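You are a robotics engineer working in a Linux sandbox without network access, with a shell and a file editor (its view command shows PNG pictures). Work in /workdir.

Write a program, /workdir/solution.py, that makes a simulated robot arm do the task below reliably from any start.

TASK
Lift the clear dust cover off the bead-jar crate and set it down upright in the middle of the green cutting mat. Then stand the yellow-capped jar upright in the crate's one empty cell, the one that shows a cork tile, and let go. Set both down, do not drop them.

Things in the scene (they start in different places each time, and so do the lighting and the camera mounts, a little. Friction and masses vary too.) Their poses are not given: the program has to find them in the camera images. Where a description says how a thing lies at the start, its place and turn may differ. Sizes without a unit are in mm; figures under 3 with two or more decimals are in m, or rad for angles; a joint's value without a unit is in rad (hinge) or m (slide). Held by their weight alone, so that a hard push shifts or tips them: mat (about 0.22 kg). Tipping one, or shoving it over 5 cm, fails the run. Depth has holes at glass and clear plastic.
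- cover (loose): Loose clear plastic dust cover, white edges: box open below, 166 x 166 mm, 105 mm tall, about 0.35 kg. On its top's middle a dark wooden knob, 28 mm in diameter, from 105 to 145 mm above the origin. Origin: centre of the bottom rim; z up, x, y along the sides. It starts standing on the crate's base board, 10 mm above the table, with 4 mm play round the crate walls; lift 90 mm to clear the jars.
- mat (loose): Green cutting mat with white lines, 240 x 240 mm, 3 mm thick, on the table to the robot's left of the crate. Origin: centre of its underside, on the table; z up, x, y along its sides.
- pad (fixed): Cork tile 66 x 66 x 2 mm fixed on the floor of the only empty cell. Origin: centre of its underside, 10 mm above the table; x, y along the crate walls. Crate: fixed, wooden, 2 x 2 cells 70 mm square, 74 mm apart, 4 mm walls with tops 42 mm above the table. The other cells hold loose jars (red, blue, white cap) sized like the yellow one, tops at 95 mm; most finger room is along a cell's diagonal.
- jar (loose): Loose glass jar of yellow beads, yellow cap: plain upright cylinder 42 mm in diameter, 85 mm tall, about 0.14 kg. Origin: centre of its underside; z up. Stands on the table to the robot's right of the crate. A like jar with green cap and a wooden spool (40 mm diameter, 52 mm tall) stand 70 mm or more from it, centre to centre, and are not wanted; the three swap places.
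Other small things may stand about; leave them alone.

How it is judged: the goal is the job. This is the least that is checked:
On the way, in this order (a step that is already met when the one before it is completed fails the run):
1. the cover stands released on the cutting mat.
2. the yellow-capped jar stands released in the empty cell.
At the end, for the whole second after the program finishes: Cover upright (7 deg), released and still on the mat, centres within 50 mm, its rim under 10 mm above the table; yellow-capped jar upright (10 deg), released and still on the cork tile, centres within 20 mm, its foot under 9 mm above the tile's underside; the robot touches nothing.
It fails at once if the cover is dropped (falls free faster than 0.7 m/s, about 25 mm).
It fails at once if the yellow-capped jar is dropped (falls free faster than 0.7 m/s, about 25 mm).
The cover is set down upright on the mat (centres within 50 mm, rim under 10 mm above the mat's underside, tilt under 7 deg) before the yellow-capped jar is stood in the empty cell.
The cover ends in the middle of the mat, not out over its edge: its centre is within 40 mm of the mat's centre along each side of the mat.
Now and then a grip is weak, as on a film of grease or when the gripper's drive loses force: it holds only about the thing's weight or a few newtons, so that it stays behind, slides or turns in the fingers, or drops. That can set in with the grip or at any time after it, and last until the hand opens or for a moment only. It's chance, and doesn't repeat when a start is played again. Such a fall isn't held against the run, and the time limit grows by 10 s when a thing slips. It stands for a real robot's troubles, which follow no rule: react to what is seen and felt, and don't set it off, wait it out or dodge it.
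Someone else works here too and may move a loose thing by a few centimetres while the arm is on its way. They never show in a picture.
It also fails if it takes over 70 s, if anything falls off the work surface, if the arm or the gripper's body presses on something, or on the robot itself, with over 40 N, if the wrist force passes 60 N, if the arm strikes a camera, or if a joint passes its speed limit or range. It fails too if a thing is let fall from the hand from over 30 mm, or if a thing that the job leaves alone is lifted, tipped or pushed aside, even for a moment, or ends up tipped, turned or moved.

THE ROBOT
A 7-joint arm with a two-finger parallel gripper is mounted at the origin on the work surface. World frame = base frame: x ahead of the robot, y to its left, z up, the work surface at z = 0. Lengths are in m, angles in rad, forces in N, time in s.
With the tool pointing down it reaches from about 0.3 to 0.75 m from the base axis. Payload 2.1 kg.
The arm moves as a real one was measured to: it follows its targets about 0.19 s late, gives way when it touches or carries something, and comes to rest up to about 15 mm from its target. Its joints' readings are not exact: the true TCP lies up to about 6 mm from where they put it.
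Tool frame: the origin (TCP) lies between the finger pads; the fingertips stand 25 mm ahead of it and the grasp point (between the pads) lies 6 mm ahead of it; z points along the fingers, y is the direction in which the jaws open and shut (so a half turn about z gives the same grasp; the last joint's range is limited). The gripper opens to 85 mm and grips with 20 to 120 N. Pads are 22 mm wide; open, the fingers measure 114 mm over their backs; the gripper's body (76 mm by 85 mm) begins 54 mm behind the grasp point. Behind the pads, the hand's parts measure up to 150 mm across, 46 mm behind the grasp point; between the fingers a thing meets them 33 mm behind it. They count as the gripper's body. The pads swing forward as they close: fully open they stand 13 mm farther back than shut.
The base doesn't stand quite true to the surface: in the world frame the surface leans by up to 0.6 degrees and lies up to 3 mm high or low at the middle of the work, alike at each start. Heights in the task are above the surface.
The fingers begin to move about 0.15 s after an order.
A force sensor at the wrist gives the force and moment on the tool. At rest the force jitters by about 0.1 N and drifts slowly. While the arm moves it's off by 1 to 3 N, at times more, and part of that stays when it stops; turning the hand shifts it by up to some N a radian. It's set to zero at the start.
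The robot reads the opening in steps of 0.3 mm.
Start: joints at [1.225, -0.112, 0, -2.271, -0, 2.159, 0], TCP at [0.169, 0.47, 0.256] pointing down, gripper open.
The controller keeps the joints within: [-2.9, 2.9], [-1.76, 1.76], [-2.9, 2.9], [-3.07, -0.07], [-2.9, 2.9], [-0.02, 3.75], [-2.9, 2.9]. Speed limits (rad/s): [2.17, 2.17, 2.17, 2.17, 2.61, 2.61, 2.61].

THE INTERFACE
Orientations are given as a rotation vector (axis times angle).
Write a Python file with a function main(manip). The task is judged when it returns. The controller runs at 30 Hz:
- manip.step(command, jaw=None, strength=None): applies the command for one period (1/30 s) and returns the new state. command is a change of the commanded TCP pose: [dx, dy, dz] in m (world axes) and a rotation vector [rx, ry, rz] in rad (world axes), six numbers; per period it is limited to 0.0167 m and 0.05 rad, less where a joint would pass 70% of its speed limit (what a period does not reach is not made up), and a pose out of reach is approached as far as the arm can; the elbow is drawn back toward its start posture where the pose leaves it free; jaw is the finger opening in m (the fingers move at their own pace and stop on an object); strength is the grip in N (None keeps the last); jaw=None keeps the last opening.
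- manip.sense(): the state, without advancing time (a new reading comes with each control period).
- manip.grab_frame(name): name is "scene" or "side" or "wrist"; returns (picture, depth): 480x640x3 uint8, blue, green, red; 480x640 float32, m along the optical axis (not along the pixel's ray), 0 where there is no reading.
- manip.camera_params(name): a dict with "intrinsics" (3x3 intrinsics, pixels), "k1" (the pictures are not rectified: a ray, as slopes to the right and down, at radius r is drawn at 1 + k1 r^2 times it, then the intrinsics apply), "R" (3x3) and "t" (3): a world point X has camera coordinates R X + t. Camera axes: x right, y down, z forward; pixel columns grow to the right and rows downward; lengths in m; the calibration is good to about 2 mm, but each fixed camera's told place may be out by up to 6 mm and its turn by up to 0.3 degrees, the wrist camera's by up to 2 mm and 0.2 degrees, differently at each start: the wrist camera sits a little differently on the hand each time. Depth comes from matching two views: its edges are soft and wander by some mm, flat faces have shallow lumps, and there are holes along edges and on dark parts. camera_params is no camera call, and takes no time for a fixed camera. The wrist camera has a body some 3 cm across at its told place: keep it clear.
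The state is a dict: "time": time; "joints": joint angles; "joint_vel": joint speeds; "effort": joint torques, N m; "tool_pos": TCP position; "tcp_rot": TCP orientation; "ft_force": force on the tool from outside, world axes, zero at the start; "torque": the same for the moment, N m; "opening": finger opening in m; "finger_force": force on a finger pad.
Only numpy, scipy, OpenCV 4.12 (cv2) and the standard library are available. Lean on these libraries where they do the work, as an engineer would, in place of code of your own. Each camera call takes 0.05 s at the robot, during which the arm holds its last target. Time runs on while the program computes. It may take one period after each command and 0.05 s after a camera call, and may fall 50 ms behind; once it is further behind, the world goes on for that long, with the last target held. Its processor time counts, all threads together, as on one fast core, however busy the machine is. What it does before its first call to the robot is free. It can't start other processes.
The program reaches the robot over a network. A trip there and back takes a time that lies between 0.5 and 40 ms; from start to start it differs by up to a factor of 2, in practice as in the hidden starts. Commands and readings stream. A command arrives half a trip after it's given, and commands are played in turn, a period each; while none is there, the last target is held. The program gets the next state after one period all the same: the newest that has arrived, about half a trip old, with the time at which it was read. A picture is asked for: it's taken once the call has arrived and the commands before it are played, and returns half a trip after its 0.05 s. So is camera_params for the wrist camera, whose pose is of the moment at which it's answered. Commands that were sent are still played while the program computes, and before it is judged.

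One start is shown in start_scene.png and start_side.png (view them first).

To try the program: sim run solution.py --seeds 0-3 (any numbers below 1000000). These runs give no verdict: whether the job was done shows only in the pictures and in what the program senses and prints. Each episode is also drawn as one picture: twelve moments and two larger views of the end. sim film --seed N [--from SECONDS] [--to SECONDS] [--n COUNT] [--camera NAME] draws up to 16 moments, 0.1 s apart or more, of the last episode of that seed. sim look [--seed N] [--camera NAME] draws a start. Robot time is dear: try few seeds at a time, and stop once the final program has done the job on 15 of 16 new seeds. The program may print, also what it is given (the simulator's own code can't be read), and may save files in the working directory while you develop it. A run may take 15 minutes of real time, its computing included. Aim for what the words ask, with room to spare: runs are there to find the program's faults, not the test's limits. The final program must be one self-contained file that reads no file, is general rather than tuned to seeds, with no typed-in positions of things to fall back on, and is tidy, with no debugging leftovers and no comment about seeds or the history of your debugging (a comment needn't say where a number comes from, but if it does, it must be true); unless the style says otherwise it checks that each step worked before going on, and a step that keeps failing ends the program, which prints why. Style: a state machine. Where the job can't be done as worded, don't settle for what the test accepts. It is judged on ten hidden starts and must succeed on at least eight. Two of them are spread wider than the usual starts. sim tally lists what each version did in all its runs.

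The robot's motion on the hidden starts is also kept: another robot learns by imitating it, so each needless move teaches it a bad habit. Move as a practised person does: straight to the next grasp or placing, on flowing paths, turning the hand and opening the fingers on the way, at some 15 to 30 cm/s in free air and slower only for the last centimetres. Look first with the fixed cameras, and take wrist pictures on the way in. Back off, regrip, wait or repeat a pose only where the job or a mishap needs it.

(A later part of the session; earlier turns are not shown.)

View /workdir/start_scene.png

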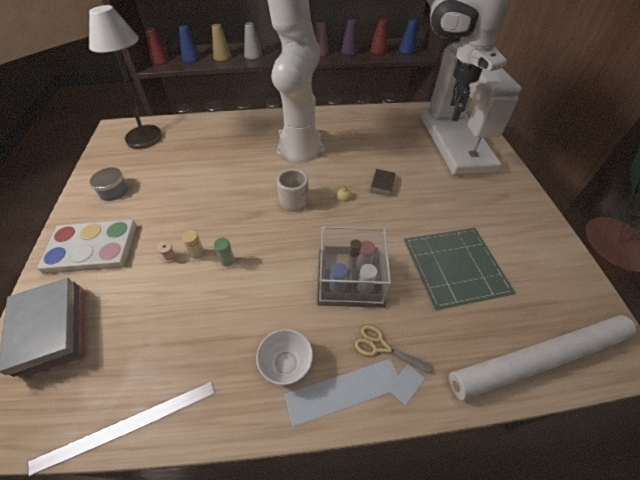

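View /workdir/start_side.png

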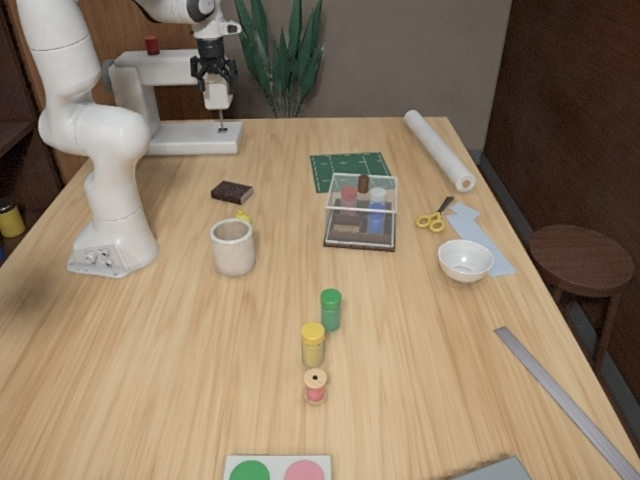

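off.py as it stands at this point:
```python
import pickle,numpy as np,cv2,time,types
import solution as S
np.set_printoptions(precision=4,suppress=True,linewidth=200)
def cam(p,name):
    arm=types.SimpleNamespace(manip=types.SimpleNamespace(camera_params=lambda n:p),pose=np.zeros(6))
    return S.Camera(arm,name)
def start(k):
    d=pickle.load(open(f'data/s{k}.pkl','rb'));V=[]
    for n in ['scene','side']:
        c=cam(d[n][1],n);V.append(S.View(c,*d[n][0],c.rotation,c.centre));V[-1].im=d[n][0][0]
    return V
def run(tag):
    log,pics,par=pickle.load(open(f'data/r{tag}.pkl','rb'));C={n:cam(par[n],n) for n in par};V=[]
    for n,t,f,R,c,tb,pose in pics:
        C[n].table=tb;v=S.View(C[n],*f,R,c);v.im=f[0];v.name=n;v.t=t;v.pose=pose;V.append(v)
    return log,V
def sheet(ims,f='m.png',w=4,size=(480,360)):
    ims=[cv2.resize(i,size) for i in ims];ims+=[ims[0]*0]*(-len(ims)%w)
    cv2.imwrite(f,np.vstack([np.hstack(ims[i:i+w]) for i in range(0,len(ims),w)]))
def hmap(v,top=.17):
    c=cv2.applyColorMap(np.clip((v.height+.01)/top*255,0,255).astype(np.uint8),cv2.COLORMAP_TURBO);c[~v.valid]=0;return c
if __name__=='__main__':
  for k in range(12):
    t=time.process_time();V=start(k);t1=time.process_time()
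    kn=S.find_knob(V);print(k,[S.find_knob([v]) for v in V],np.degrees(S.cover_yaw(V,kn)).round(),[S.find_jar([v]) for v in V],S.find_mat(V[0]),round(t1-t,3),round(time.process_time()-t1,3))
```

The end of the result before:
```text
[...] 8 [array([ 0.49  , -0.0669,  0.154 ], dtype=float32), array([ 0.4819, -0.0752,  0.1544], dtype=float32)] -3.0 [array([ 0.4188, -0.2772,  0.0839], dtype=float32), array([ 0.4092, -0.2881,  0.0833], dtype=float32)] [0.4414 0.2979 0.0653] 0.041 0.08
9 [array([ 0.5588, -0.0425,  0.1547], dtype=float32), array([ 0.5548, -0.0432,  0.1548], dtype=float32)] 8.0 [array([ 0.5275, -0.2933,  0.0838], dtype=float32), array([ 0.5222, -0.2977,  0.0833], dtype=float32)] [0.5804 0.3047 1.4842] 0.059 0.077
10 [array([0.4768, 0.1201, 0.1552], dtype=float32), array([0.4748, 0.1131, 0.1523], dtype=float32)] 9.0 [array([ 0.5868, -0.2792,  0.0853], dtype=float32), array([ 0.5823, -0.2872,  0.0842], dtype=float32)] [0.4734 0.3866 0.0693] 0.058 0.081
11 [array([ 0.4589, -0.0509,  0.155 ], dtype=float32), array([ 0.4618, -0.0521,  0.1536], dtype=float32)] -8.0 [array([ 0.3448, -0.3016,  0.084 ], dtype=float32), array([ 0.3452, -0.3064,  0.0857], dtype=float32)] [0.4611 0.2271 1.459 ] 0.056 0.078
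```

```bash
cd /workdir; sim run dev.py --seeds 0
```

```text
seed 0: ran (18.39 s, 0.08 s of it while the program computed)
  peaks (forces smoothed over 0.04 s; joint_speed as a share of its limit): {'wrist_N': 7.77, 'joint_speed': 0.36}
  printed:
    0.13 knob [0.4557 0.0229 0.1539] 0.0873 jar [ 0.3591 -0.3588  0.0841] mat [0.4285 0.2939 1.4477]
    2.23 seen None hand [ 4.228e-01  5.880e-02  2.339e-01  1.680e-02 -3.000e-04  1.603e-01]
    2.86 seen [0.46   0.0276 0.1628] hand [ 0.4588  0.0214  0.2015 -0.0077 -0.0021  0.0481]
    3.39 seen [0.46   0.0285 0.1629] hand [ 0.4605  0.027   0.1569 -0.0071  0.0077  0.0472]
    3.83 grip 0.0263 68.8216 [ 0.4613  0.0279  0.1562 -0.0048  0.0058  0.0464] [-0.3494 -2.7343  7.7307]
    5.33 mat [0.4296 0.2929 1.4578]
    6.92 touch True [ 0.4301  0.2958  0.1497  0.0064  0.0139 -0.1532] 0.1499 [ 1.0442 -2.0416  0.4711] -3.5688
    7.68 jar [ 0.3593 -0.3586  0.09  ] -1.6571 0.0045
    9.02 cells [  0 360 399 353] [ 0.4264 -0.0116]
    10.28 seen [ 0.3571 -0.3559  0.0949] hand [ 3.535e-01 -3.066e-01  1.693e-01 -8.000e-04 -1.120e-02 -1.551e+00]
    10.92 seen [ 0.3608 -0.359   0.0945] hand [ 3.5640e-01 -3.5700e-01  1.3610e-01 -1.0000e-03 -5.0000e-04 -1.6586e+00]
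    11.52 seen [ 0.3592 -0.3558  0.0946] hand [ 0.3588 -0.3581  0.0809  0.0022  0.0074 -1.658 ]
    11.92 grip 0.0406 70.5929 [ 3.6130e-01 -3.5910e-01  8.0100e-02  4.6000e-03  1.2000e-03 -1.6589e+00] [ 0.3455 -5.8278  0.2413]
    15.64 touch True [ 0.4243 -0.0104  0.09    0.0071  0.0056 -2.2616] 0.0918 [-2.6641 -4.4671  2.9749] -3.1116
    tag 3079
seed 0 drawn, picture: /workdir/pics/film_14_0.png
1 run
```

View /workdir/pics/film_14_0.png

```bash
cd /workdir; cat > show.py <<'E'
from off import *
import sys
log,V=run(sys.argv[1]);ims=[]
for v in V:
    if v.name=='wrist' or len(sys.argv)>2:
        a=v.im.copy();cv2.putText(a,'%.2f'%v.t,(10,30),0,1,(255,255,255),2);ims+=[a,hmap(v,.28)]
sheet(ims,w=6,size=(330,248))
E
python3 show.py 3079; cat > tr.py <<'E'
from off import *
import sys
np.set_printoptions(precision=1)
log=pickle.load(open(f'data/r{sys.argv[1]}.pkl','rb'))[0];a,b,n=float(sys.argv[2]),float(sys.argv[3]),int(sys.argv[4])
for i,(c,j,s) in enumerate(log):
    if a<=s['time']<=b and i%n==0:
        p=S.pose_of(s,0);print('%.2f'%s['time'],p[:3]*1e3,np.degrees(p[3:]),s['ft_force'],s['torque']*10,j,round(s['opening']*1e3,1),round(s['finger_force'],1))
E
python3 tr.py 3079 2 17 4
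```

View /workdir/m.png

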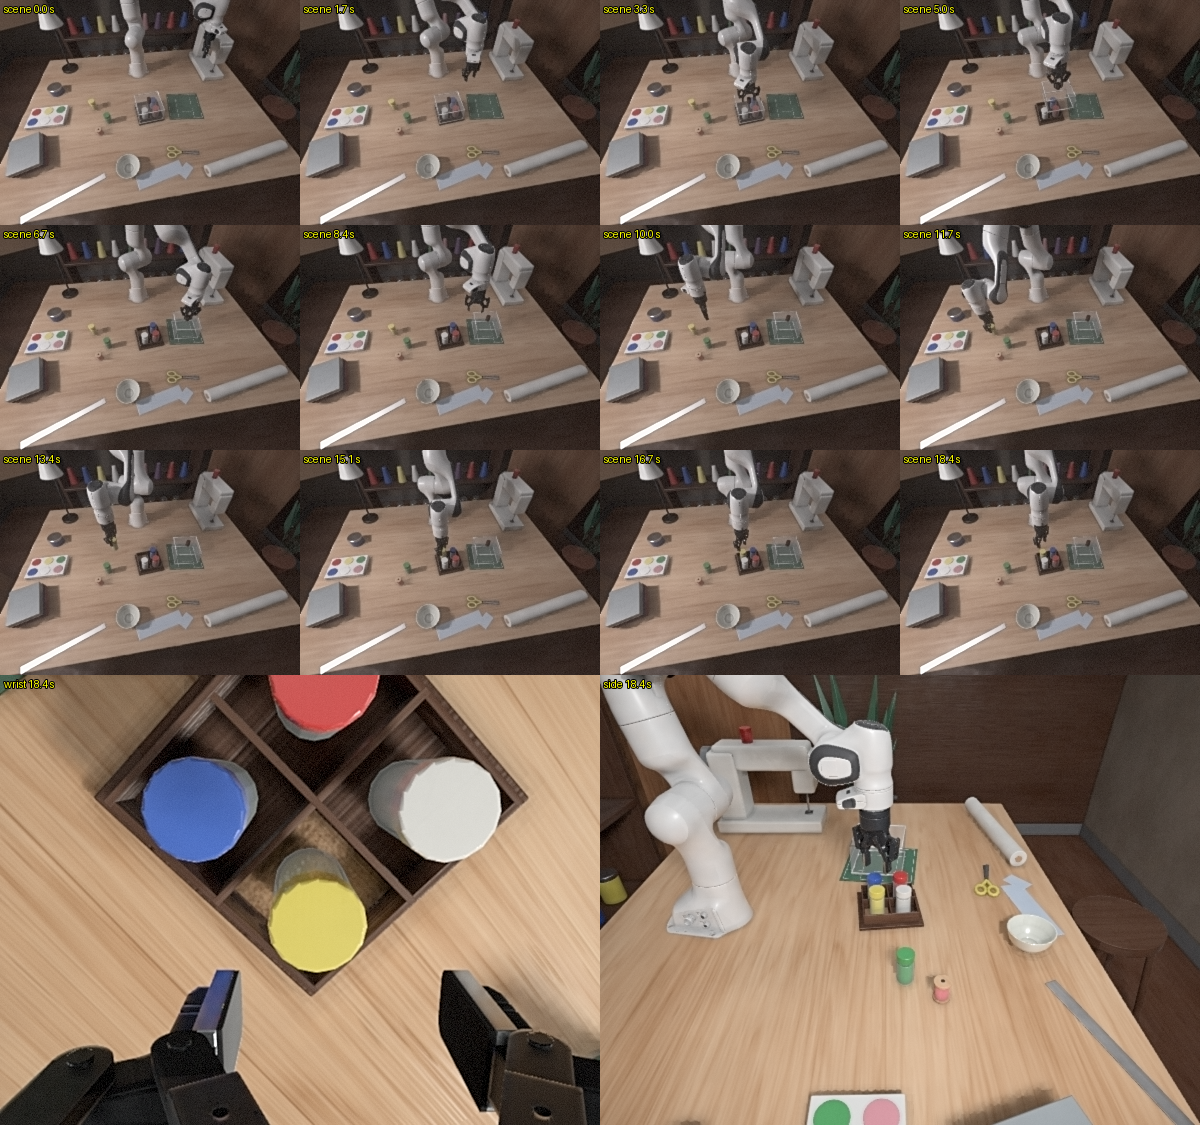

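```text
2.03 [397.3 102.2 231.6] [ 1.1  0.5 15.7] [ 2.9 -0.8  0.2] [-0.8  0.2 -0.3] 0.06 59.9 0.0
2.17 [415.2  71.5 233.4] [ 1.1  0.1 11. ] [ 1.3 -1.8 -0.6] [-0.9  0.2 -0.4] 0.06 59.9 0.0
2.36 [436.4  35.9 233.6] [ 0.4 -0.1  6.1] [ 1.8 -2.5 -0.6] [-1.6 -0.2 -0.5] 0.06 59.9 0.0
2.49 [445.3  24.4 231.7] [-0.1 -0.1  4.5] [ 1.4 -2.3 -0.4] [-0.9 -0.1 -0.2] 0.06 59.9 0.0
2.62 [451.8  19.4 225.2] [-0.2 -0.2  3.4] [ 2.4 -2.6  0.3] [-0.5 -0.1 -0.5] 0.06 59.9 0.0
2.76 [456.3  19.5 213. ] [-0.4 -0.2  2.9] [ 2.8 -1.1 -0.6] [-0.4 -0.  -0.3] 0.06 59.9 0.0
2.96 [459.6  22.8 189.4] [-0.6  0.1  2.7] [ 1.7 -1.6 -0.1] [ 0.2  0.3 -0.2] 0.06 59.9 0.0
3.09 [459.9  23.7 176.7] [-0.6  0.3  2.7] [ 2.3 -0.7  0.1] [ 0.2 -0.1 -0.3] 0.06 59.9 0.0
3.23 [460.1  24.9 165.2] [-0.4  0.3  2.7] [ 1.8 -2.8 -0.1] [-0.1  0.3 -0.2] 0.06 59.9 0.0
3.42 [460.6  27.3 156.2] [-0.4  0.5  2.7] [ 1.6 -1.8 -0.4] [ 0.1  0.1 -0.2] 0.0 59.9 0.0
3.56 [460.7  27.5 155.5] [-0.4  0.5  2.7] [ 1.6 -1.8  0. ] [-0.1  0.4 -0.2] 0.0 59.9 0.0
3.69 [460.9  27.4 155.7] [-0.3  0.4  2.7] [ 1.6 -1.8 -0.3] [-0.2  0.1 -0.2] 0.0 41.7 0.0
3.83 [461.3  27.9 156.2] [-0.3  0.3  2.7] [ 2.5 -1.7 -1.2] [ 0.5 -2.  -0.3] 0.0 26.3 68.8
3.96 [461.2  27.9 156.1] [-0.3  0.3  2.7] [ 2.2 -2.1 -1.1] [-0.3 -0.6 -0.1] 0.0 26.3 69.1
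4.09 [461.2  27.9 156.1] [-0.3  0.3  2.7] [ 1.7 -1.7 -2.7] [ 0.5  0.6 -0.3] 0.0 26.3 68.8
4.22 [462.   28.3 158.6] [-0.3  0.1  2.7] [ 2.3 -2.5 -4.2] [-0.5 -0.4 -0.2] 0.0 26.3 68.9
4.36 [462.9  29.5 173.4] [-0.   0.1  2.7] [ 1.6 -2.  -5.3] [-0.4  0.3 -0.1] 0.0 26.3 68.9
4.56 [464.9  31.1 213. ] [ 0.7 -0.3  2.8] [ 3.  -0.6 -3.1] [-0.3 -0.8 -0.4] 0.0 26.3 68.9
4.69 [462.9  32.5 234.7] [ 0.9 -0.4  2.9] [ 1.4 -4.  -2.4] [-2.2  0.3 -0.3] 0.0 26.3 68.9
4.83 [459.7  43.7 253.5] [ 0.9 -0.5  2.6] [ 2.4 -3.7 -2.9] [-3.1  0.2 -0.3] 0.0 26.3 68.9
4.96 [456.2  69.7 264.5] [ 0.4 -0.9  1.6] [ 2.3 -3.  -1.3] [-2.   0.4 -0.2] 0.0 26.3 68.9
5.09 [450.5 104.5 266.9] [ 0.2 -1.2  0.4] [ 1.4 -1.7 -4.2] [-0.3  0.6 -0.3] 0.0 26.3 68.9
5.22 [442.9 139.2 267.5] [ 0.1 -1.3 -1. ] [ 3.2 -3.2 -2.8] [ 0.2  0.9 -0.1] 0.0 26.3 68.9
5.42 [435.  185.8 268.2] [ 0.1 -1.4 -3. ] [ 1.1 -0.3 -3.2] [ 1.8  1.4 -0.1] 0.0 26.3 68.9
5.56 [432.8 207.6 268.2] [ 0.2 -1.5 -4.2] [ 2.2 -2.7 -1.8] [-1.5  0.8 -0.3] 0.0 26.3 68.9
5.69 [430.6 233.7 268.2] [ 0.2 -1.5 -5.7] [ 2.7 -2.4 -0.9] [-0.7  0.3 -0.3] 0.0 26.3 68.9
5.83 [424.9 261.4 262.8] [ 0.1 -1.1 -7. ] [ 2.3 -2.5 -1. ] [ 0.9  0.9 -0.3] 0.0 26.3 68.9
5.96 [420. 282. 245.] [ 0.  -0.4 -7.7] [ 2.2 -1.1 -1.4] [ 1.4  1.5 -0.1] 0.0 26.3 69.0
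6.09 [421.2 293.1 219.3] [ 0.2  0.2 -8.1] [ 2.3 -0.7 -2.9] [ 0.9  0.4 -0.3] 0.0 26.3 68.9
6.28 [425.8 296.5 181.5] [ 0.4  1.  -8.5] [ 0.8 -2.4 -3.7] [-0.5 -0.2 -0.3] 0.0 26.3 68.9
6.42 [428.2 296.  164.9] [ 0.5  1.3 -8.7] [ 1.  -2.1 -4.2] [-0.5 -0.7 -0.2] 0.0 26.3 68.9
6.55 [429.7 295.1 155.3] [ 0.4  1.2 -8.7] [ 1.4 -3.1 -3.8] [-0.7 -0.8 -0.3] 0.0 26.3 68.9
6.68 [429.9 295.  151.1] [ 0.4  1.1 -8.7] [ 2.5 -2.2 -2.9] [-0.4 -0.5 -0.3] 0.0 26.3 68.9
6.82 [430.  295.5 150.1] [ 0.3  0.9 -8.8] [ 1.5 -2.3 -1. ] [-2.9  0.2 -0.6] 0.0 26.3 69.1
6.95 [430.1 295.9 149.5] [ 0.4  0.8 -8.8] [ 0.8 -2.   1.4] [-3.6  1.2 -0.8] 0.07 26.3 69.4
7.08 [430.1 296.3 149.2] [ 0.4  0.6 -8.8] [ 0.6 -2.2  3.5] [-5.9  2.5 -1.1] 0.07 26.3 69.8
7.22 [430.7 296.3 147.1] [ 0.4  0.5 -8.8] [ 1.8 -1.8 -0.4] [-0.3  0.2 -0.2] 0.07 44.4 0.0
7.35 [430.9 295.8 146.4] [ 0.4  0.5 -8.9] [ 2.3 -2.3 -0.1] [-0.4  0.1 -0.3] 0.07 64.0 0.0
7.62 [430.9 295.7 146.4] [ 0.3  0.5 -8.9] [ 2.3 -2.2 -0.1] [-0.2 -0.1 -0.4] 0.07 69.9 0.0
7.75 [431.  296.  147.1] [ 0.4  0.4 -8.9] [ 1.9 -2.2 -1. ] [-0.5  0.1 -0.3] 0.07 69.9 0.0
7.88 [433.2 297.  156.3] [ 0.6 -0.2 -8.8] [ 2.1 -1.3 -0.7] [ 0.1  0.4 -0.2] 0.07 69.9 0.0
8.02 [434.7 291.1 180.1] [ 0.4 -0.4 -9.7] [ 1.6 -1.5 -1. ] [ 1.8  0.1 -0.1] 0.07 69.9 0.0
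8.15 [436.8 269.5 209.3] [  0.2  -0.7 -12.8] [ 0.6 -2.2  0.8] [ 1.3  0.3 -0.2] 0.07 69.9 0.0
8.28 [437.5 233.3 228.3] [  0.3  -1.  -17.3] [ 3.3 -2.   0.9] [ 0.3  0.1 -0.4] 0.07 69.9 0.0
8.42 [433.8 191.9 232.4] [  0.5  -0.9 -22.3] [ 1.4 -3.6  1.3] [-0.8  0.3 -0.4] 0.07 69.9 0.0
8.55 [427.2 151.7 230.3] [  0.5  -0.4 -27.2] [ 2.3 -4.2 -0.6] [-0.6  0.5 -0.3] 0.07 69.9 0.0
8.68 [421.2 113.3 228.5] [  0.5  -0.2 -32.1] [ 2.  -4.4 -1.4] [-0.3  0.5 -0.4] 0.07 69.9 0.0
8.82 [416.2  75.5 228.3] [  0.5  -0.3 -37. ] [ 1.8 -3.  -1.6] [-0.4  0.5 -0.3] 0.07 69.9 0.0
8.95 [411.6  37.4 228.7] [  0.6  -0.5 -41.9] [-0.7 -5.3 -0.9] [-0.6  0.7 -0.5] 0.07 69.9 0.0
9.15 [404.4 -14.2 229.4] [  0.6  -0.9 -48.4] [ 2.  -4.6  0.5] [-1.2  0.7 -0.5] 0.07 69.9 0.0
9.28 [400.  -40.  229.3] [  0.6  -1.  -52. ] [ 1.8 -3.6  0.1] [ 0.7  0.3 -0.4] 0.07 69.9 0.0
9.42 [393.2 -73.5 226.6] [  0.6  -0.7 -56.5] [ 1.6 -4.2  1.4] [-0.3  0.2 -0.4] 0.07 69.9 0.0
9.55 [ 383.9 -110.8  221.6] [  0.7  -0.5 -61.6] [ 1.4 -4.4 -0.6] [-0.7  1.  -0.5] 0.07 69.9 0.0
9.68 [ 376.8 -147.2  212.8] [  0.9  -0.9 -66.8] [ 1.9 -5.2  0.9] [-0.7  0.6 -0.6] 0.07 69.9 0.0
9.82 [ 369.6 -182.2  200.8] [  0.7  -1.1 -71.8] [ 0.9 -4.5 -1.1] [-0.1  1.  -0.5] 0.07 69.9 0.0
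9.95 [ 363.5 -218.5  190.2] [  0.2  -1.  -76.5] [-0.4 -4.  -1.1] [-0.4  0.9 -0.4] 0.07 69.9 0.0
10.08 [ 359.  -254.7  180.8] [ -0.1  -0.9 -81.5] [ 0.6 -3.9 -0. ] [-0.2  0.9 -0.4] 0.07 69.9 0.0
10.22 [ 355.3 -290.   172.5] [ -0.1  -0.8 -86.5] [-1.5 -4.4 -0.4] [-0.5  0.9 -0.4] 0.07 69.9 0.0
10.42 [ 351.7 -333.   165.1] [ -0.3  -0.3 -92.2] [-0.5 -5.4  0.3] [-1.2  1.1 -0.7] 0.07 69.9 0.0
10.55 [ 352.4 -348.3  162.5] [ -0.4  -0.2 -94.1] [ 0.1 -5.7  0.7] [-0.7  0.6 -0.6] 0.07 69.9 0.0
10.68 [ 352.5 -356.1  158. ] [ -0.3  -0.1 -94.8] [ 0.1 -5.8  1.6] [-0.8  0.6 -0.6] 0.07 69.9 0.0
10.82 [ 354.1 -357.4  147.2] [ -0.1  -0.1 -95. ] [-0.9 -6.2  0.5] [-0.3  0.7 -0.6] 0.07 69.9 0.0
11.02 [ 357.9 -356.4  124.2] [ -0.    0.2 -95. ] [ 0.1 -5.3 -0.2] [ 0.   0.3 -0.6] 0.07 69.9 0.0
11.15 [ 358.8 -356.3  111.1] [  0.    0.3 -95. ] [-1.  -4.8 -0.4] [-0.1  0.3 -0.4] 0.07 69.9 0.0
11.28 [ 359.8 -357.1   98.1] [  0.    0.2 -95. ] [-1. -5.  0.] [-0.2  0.3 -0.3] 0.07 69.9 0.0
11.42 [ 359.2 -357.7   86.1] [  0.1   0.3 -95. ] [-0.4 -5.8 -1.7] [ 0.   0.4 -0.4] 0.07 69.9 0.0
11.62 [ 359.1 -358.6   79.3] [  0.2   0.4 -95. ] [-0.6 -4.9 -0.3] [-0.   0.5 -0.3] 0.0 69.9 0.0
11.75 [ 360.1 -359.3   79.7] [  0.2   0.3 -95.1] [-0.1 -5.4  0.2] [-0.3  0.2 -0.3] 0.0 61.8 0.0
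11.88 [ 360.8 -358.8   79.5] [  0.3   0.2 -95. ] [ 0.3 -5.7  0.3] [-0.6 -1.  -1. ] 0.0 42.0 0.6
12.02 [ 361.5 -358.7   79.8] [  0.4   0.  -95.1] [-0.9 -5.2  2.6] [-0.9  4.5 -0.2] 0.0 40.6 71.2
12.15 [ 361.4 -358.9   79.9] [  0.4  -0.1 -95.1] [-0.4 -5.3 -0.4] [-1.3  2.1 -0.3] 0.0 40.6 71.1
12.28 [ 362.6 -359.6   82.8] [  0.2  -0.3 -94.9] [-0.5 -4.6 -3.7] [-0.3  0.8 -0.5] 0.0 40.6 70.7
12.47 [ 365.1 -360.   111.1] [  0.   -0.5 -94.4] [-0.8 -4.3 -1.1] [-0.5  0.1 -0.5] 0.0 40.6 70.7
12.61 [ 365.6 -358.6  138.9] [  0.1  -0.7 -94.4] [-1.  -4.1 -1.9] [-1.1  0.9 -0.5] 0.0 40.6 70.7
12.74 [ 366.9 -349.5  167.5] [  0.3  -0.7 -95.7] [-1.6 -6.9 -0.5] [-2.4  1.9 -0.5] 0.0 40.6 70.7
12.88 [ 374.4 -326.7  190.4] [  0.3  -0.9 -98.2] [-1.2 -5.9 -0.3] [-2.   1.  -0.6] 0.0 40.6 70.7
13.01 [ 382.9 -292.7  199.7] [   0.3   -1.1 -101.2] [-0.1 -6.8 -0.9] [-0.8  0.7 -0.5] 0.0 40.6 70.7
13.14 [ 388.8 -255.2  199.3] [   0.5   -0.7 -104.3] [-0.2 -6.1 -1.4] [-0.3  0.8 -0.7] 0.0 40.6 70.7
13.28 [ 392.8 -220.1  197.4] [   0.4   -0.1 -107.4] [-1.6 -3.9 -3.5] [-0.2  0.7 -0.5] 0.0 40.6 70.7
13.41 [ 397.  -187.8  196.8] [   0.     0.3 -110.5] [-0.3 -4.3 -2.2] [-0.   0.7 -0.4] 0.0 40.6 70.6
13.54 [ 402.2 -155.5  197.3] [  -0.3    0.4 -113.7] [-1.5 -3.4 -2.4] [-0.1  0.6 -0.4] 0.0 40.6 70.6
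13.68 [ 407.9 -122.2  198. ] [  -0.4    0.3 -117. ] [-0.8 -4.6 -1.2] [ 0.1  0.4 -0.3] 0.0 40.6 70.6
13.81 [413.7 -88.7 198.6] [  -0.5    0.2 -120.4] [-2.7 -5.7 -1.3] [ 0.3  0.6 -0.5] 0.0 40.6 70.6
14.01 [420.6 -42.1 198.8] [  -0.6    0.  -125.2] [-1.8 -3.9 -0.7] [ 2.   0.1 -0.6] 0.0 40.6 70.6
14.14 [422.  -23.4 198.4] [  -0.6    0.1 -127. ] [-1.6 -2.9 -2.3] [ 1.6  0.2 -0.5] 0.0 40.6 70.6
14.28 [422.3 -15.2 198.2] [  -0.6    0.1 -128.2] [-1.8 -4.5 -1.9] [ 0.6  0.6 -0.5] 0.0 40.6 70.7
14.41 [421.9 -11.6 197.4] [  -0.6    0.2 -128.7] [-1.3 -4.8 -0.7] [ 0.2  0.6 -0.5] 0.0 40.6 70.7
14.54 [421.8 -10.4 186.8] [  -0.4   -0.  -128.9] [-1.8 -4.7 -0.5] [-0.   0.6 -0.3] 0.0 40.6 70.7
14.68 [422.   -9.6 163.5] [   0.1   -0.3 -129.2] [-1.9 -4.4 -1.6] [-0.1  0.6 -0.5] 0.0 40.6 70.8
14.88 [421.1  -9.7 124.5] [   0.7    0.2 -129.5] [-2.1 -5.6 -4.2] [-0.2  0.8 -0.3] 0.0 40.6 70.8
15.01 [421.1 -10.2 108.8] [   0.8    0.6 -129.6] [-2.3 -5.1 -2.9] [-0.5  0.2 -0.3] 0.0 40.6 70.8
15.14 [421.7 -10.7 100.2] [   0.7    0.6 -129.6] [-2.8 -4.4 -2.3] [-0.5  0.3 -0.3] 0.0 40.6 70.8
15.28 [422.5 -10.7  96.1] [   0.6    0.6 -129.6] [-1.7 -4.7 -2. ] [-0.3  0.3 -0.3] 0.0 40.6 70.8
15.41 [423.  -10.5  93.3] [   0.5    0.5 -129.6] [-1.9 -4.9 -1.5] [-0.4  0.4 -0.4] 0.0 40.6 70.8
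15.54 [423.4 -10.5  90.2] [   0.5    0.5 -129.6] [-2.2 -5.  -1.6] [-0.3  0.5 -0.2] 0.0 40.6 70.8
15.68 [424.5 -10.4  90. ] [   0.4    0.3 -129.6] [-2.7 -4.4  2.9] [ 0.5  4.4 -0.4] 0.06 40.6 71.4
15.81 [425.2 -10.5  89.9] [   0.3    0.1 -129.6] [-4.2 -4.   6.9] [ 1.4  7.5 -0.4] 0.06 40.6 71.4
15.94 [425.5 -10.5  86.8] [   0.3    0.1 -129.6] [-1.7 -4.  -0.4] [ 0.1  0.5 -0.3] 0.06 58.5 0.0
16.07 [425.3 -10.8  85.5] [   0.4    0.2 -129.7] [-1.9 -4.5  0.2] [-0.3  0.7 -0.3] 0.06 59.9 0.0
16.21 [428.7 -11.   87.8] [   0.3   -0.2 -129.7] [-1.9 -5.1 -1.1] [-0.1  1.2 -0.3] 0.06 59.9 0.0
16.34 [432.5 -11.7  97.2] [   0.1   -0.3 -129.6] [-1.4 -5.2 -1.1] [-0.   0.6 -0.6] 0.06 59.9 0.0
16.48 [434.5 -13.2 118.7] [  -0.3   -0.  -129.6] [-1.9 -4.4 -0.8] [ 0.4  0.8 -0.5] 0.06 59.9 0.1
16.61 [434.8 -14.4 146.9] [  -0.7   -0.  -129.6] [-1.5 -4.8  0.1] [ 0.   0.3 -0.4] 0.06 59.9 0.0
16.74 [433.  -14.1 171.6] [  -1.    -0.4 -129.8] [-1.7 -4.   1.1] [ 0.4  0.5 -0.4] 0.06 59.9 0.0
```

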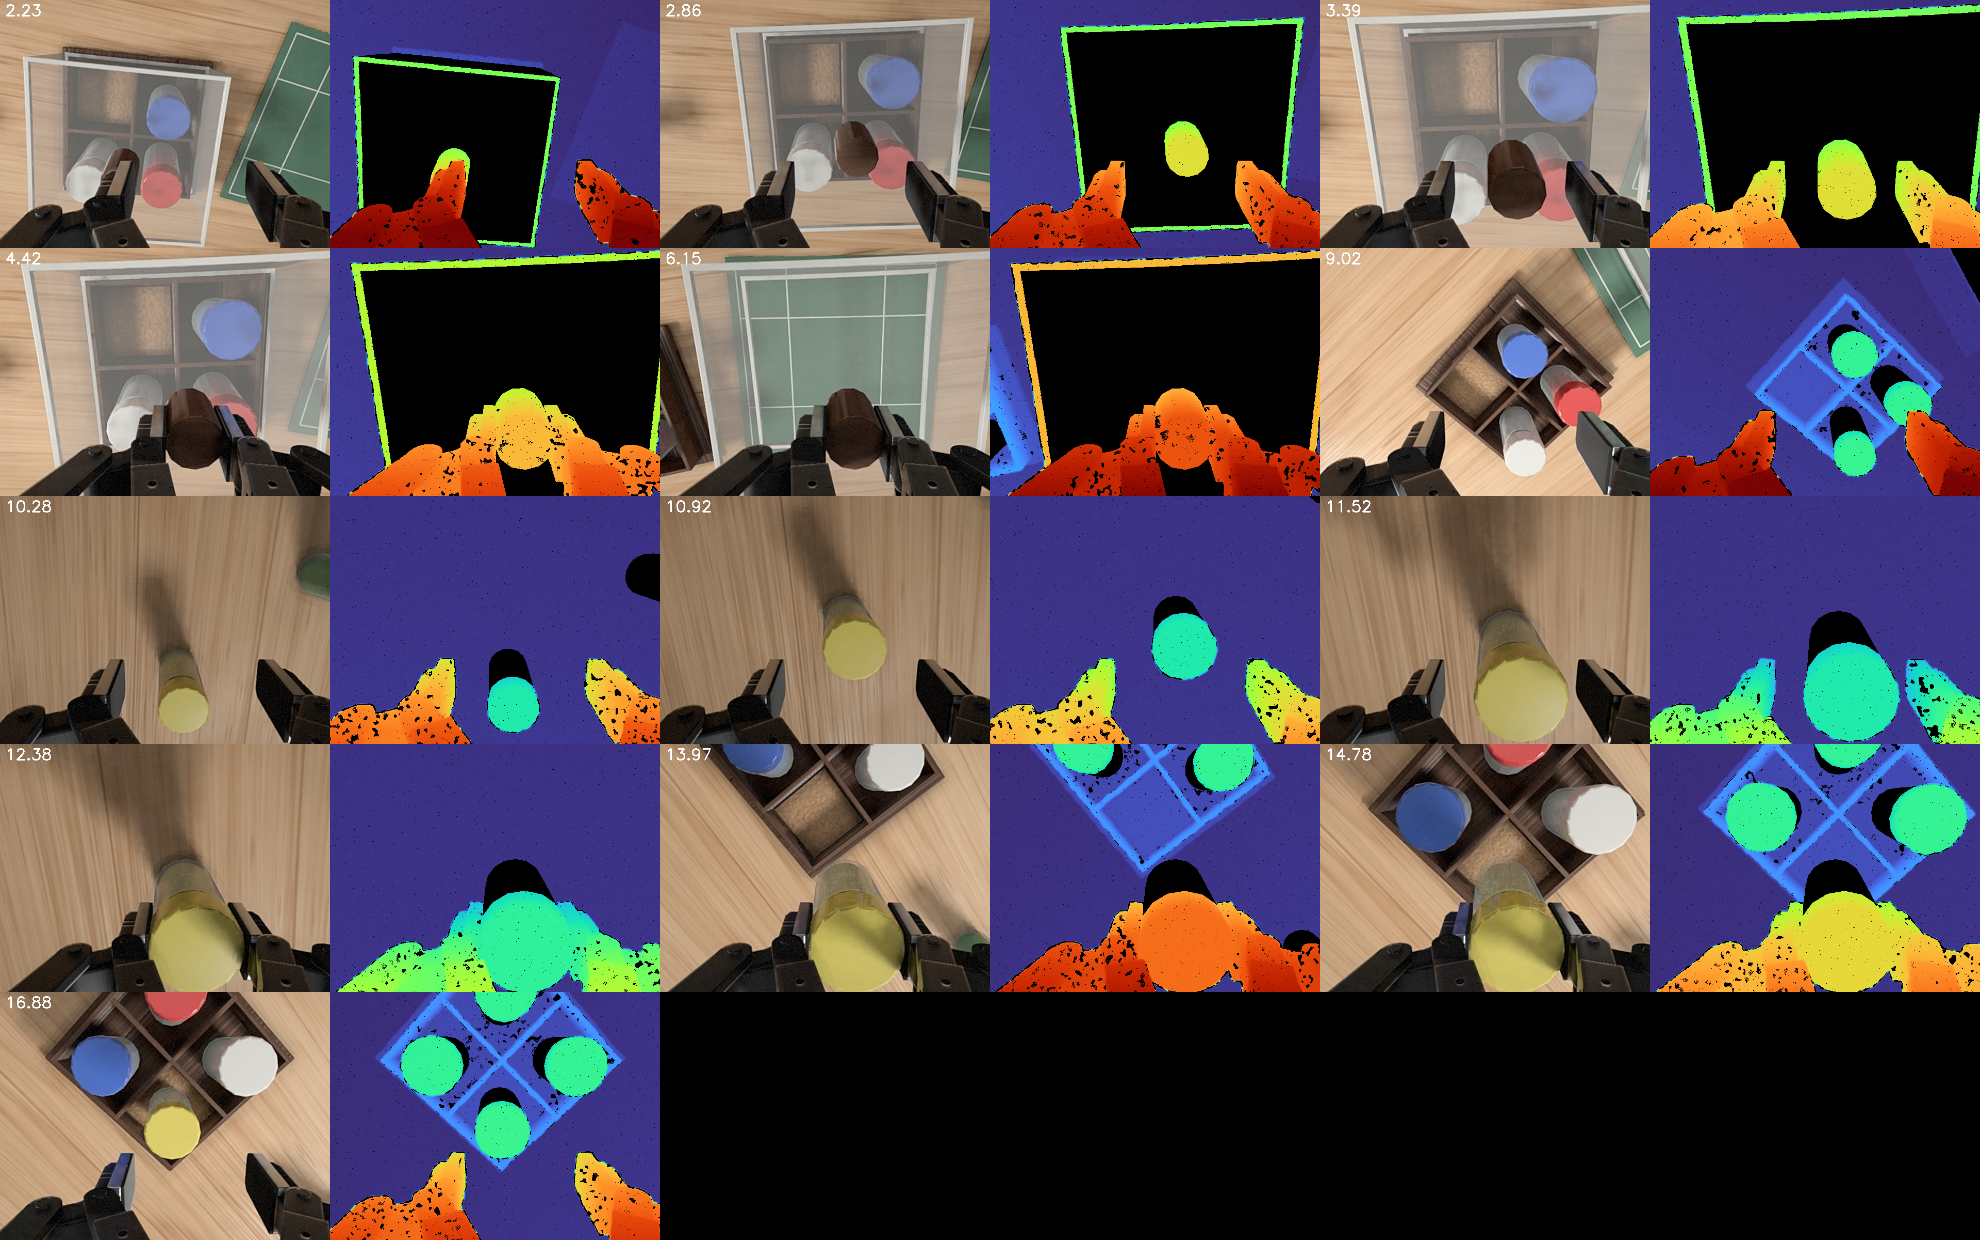

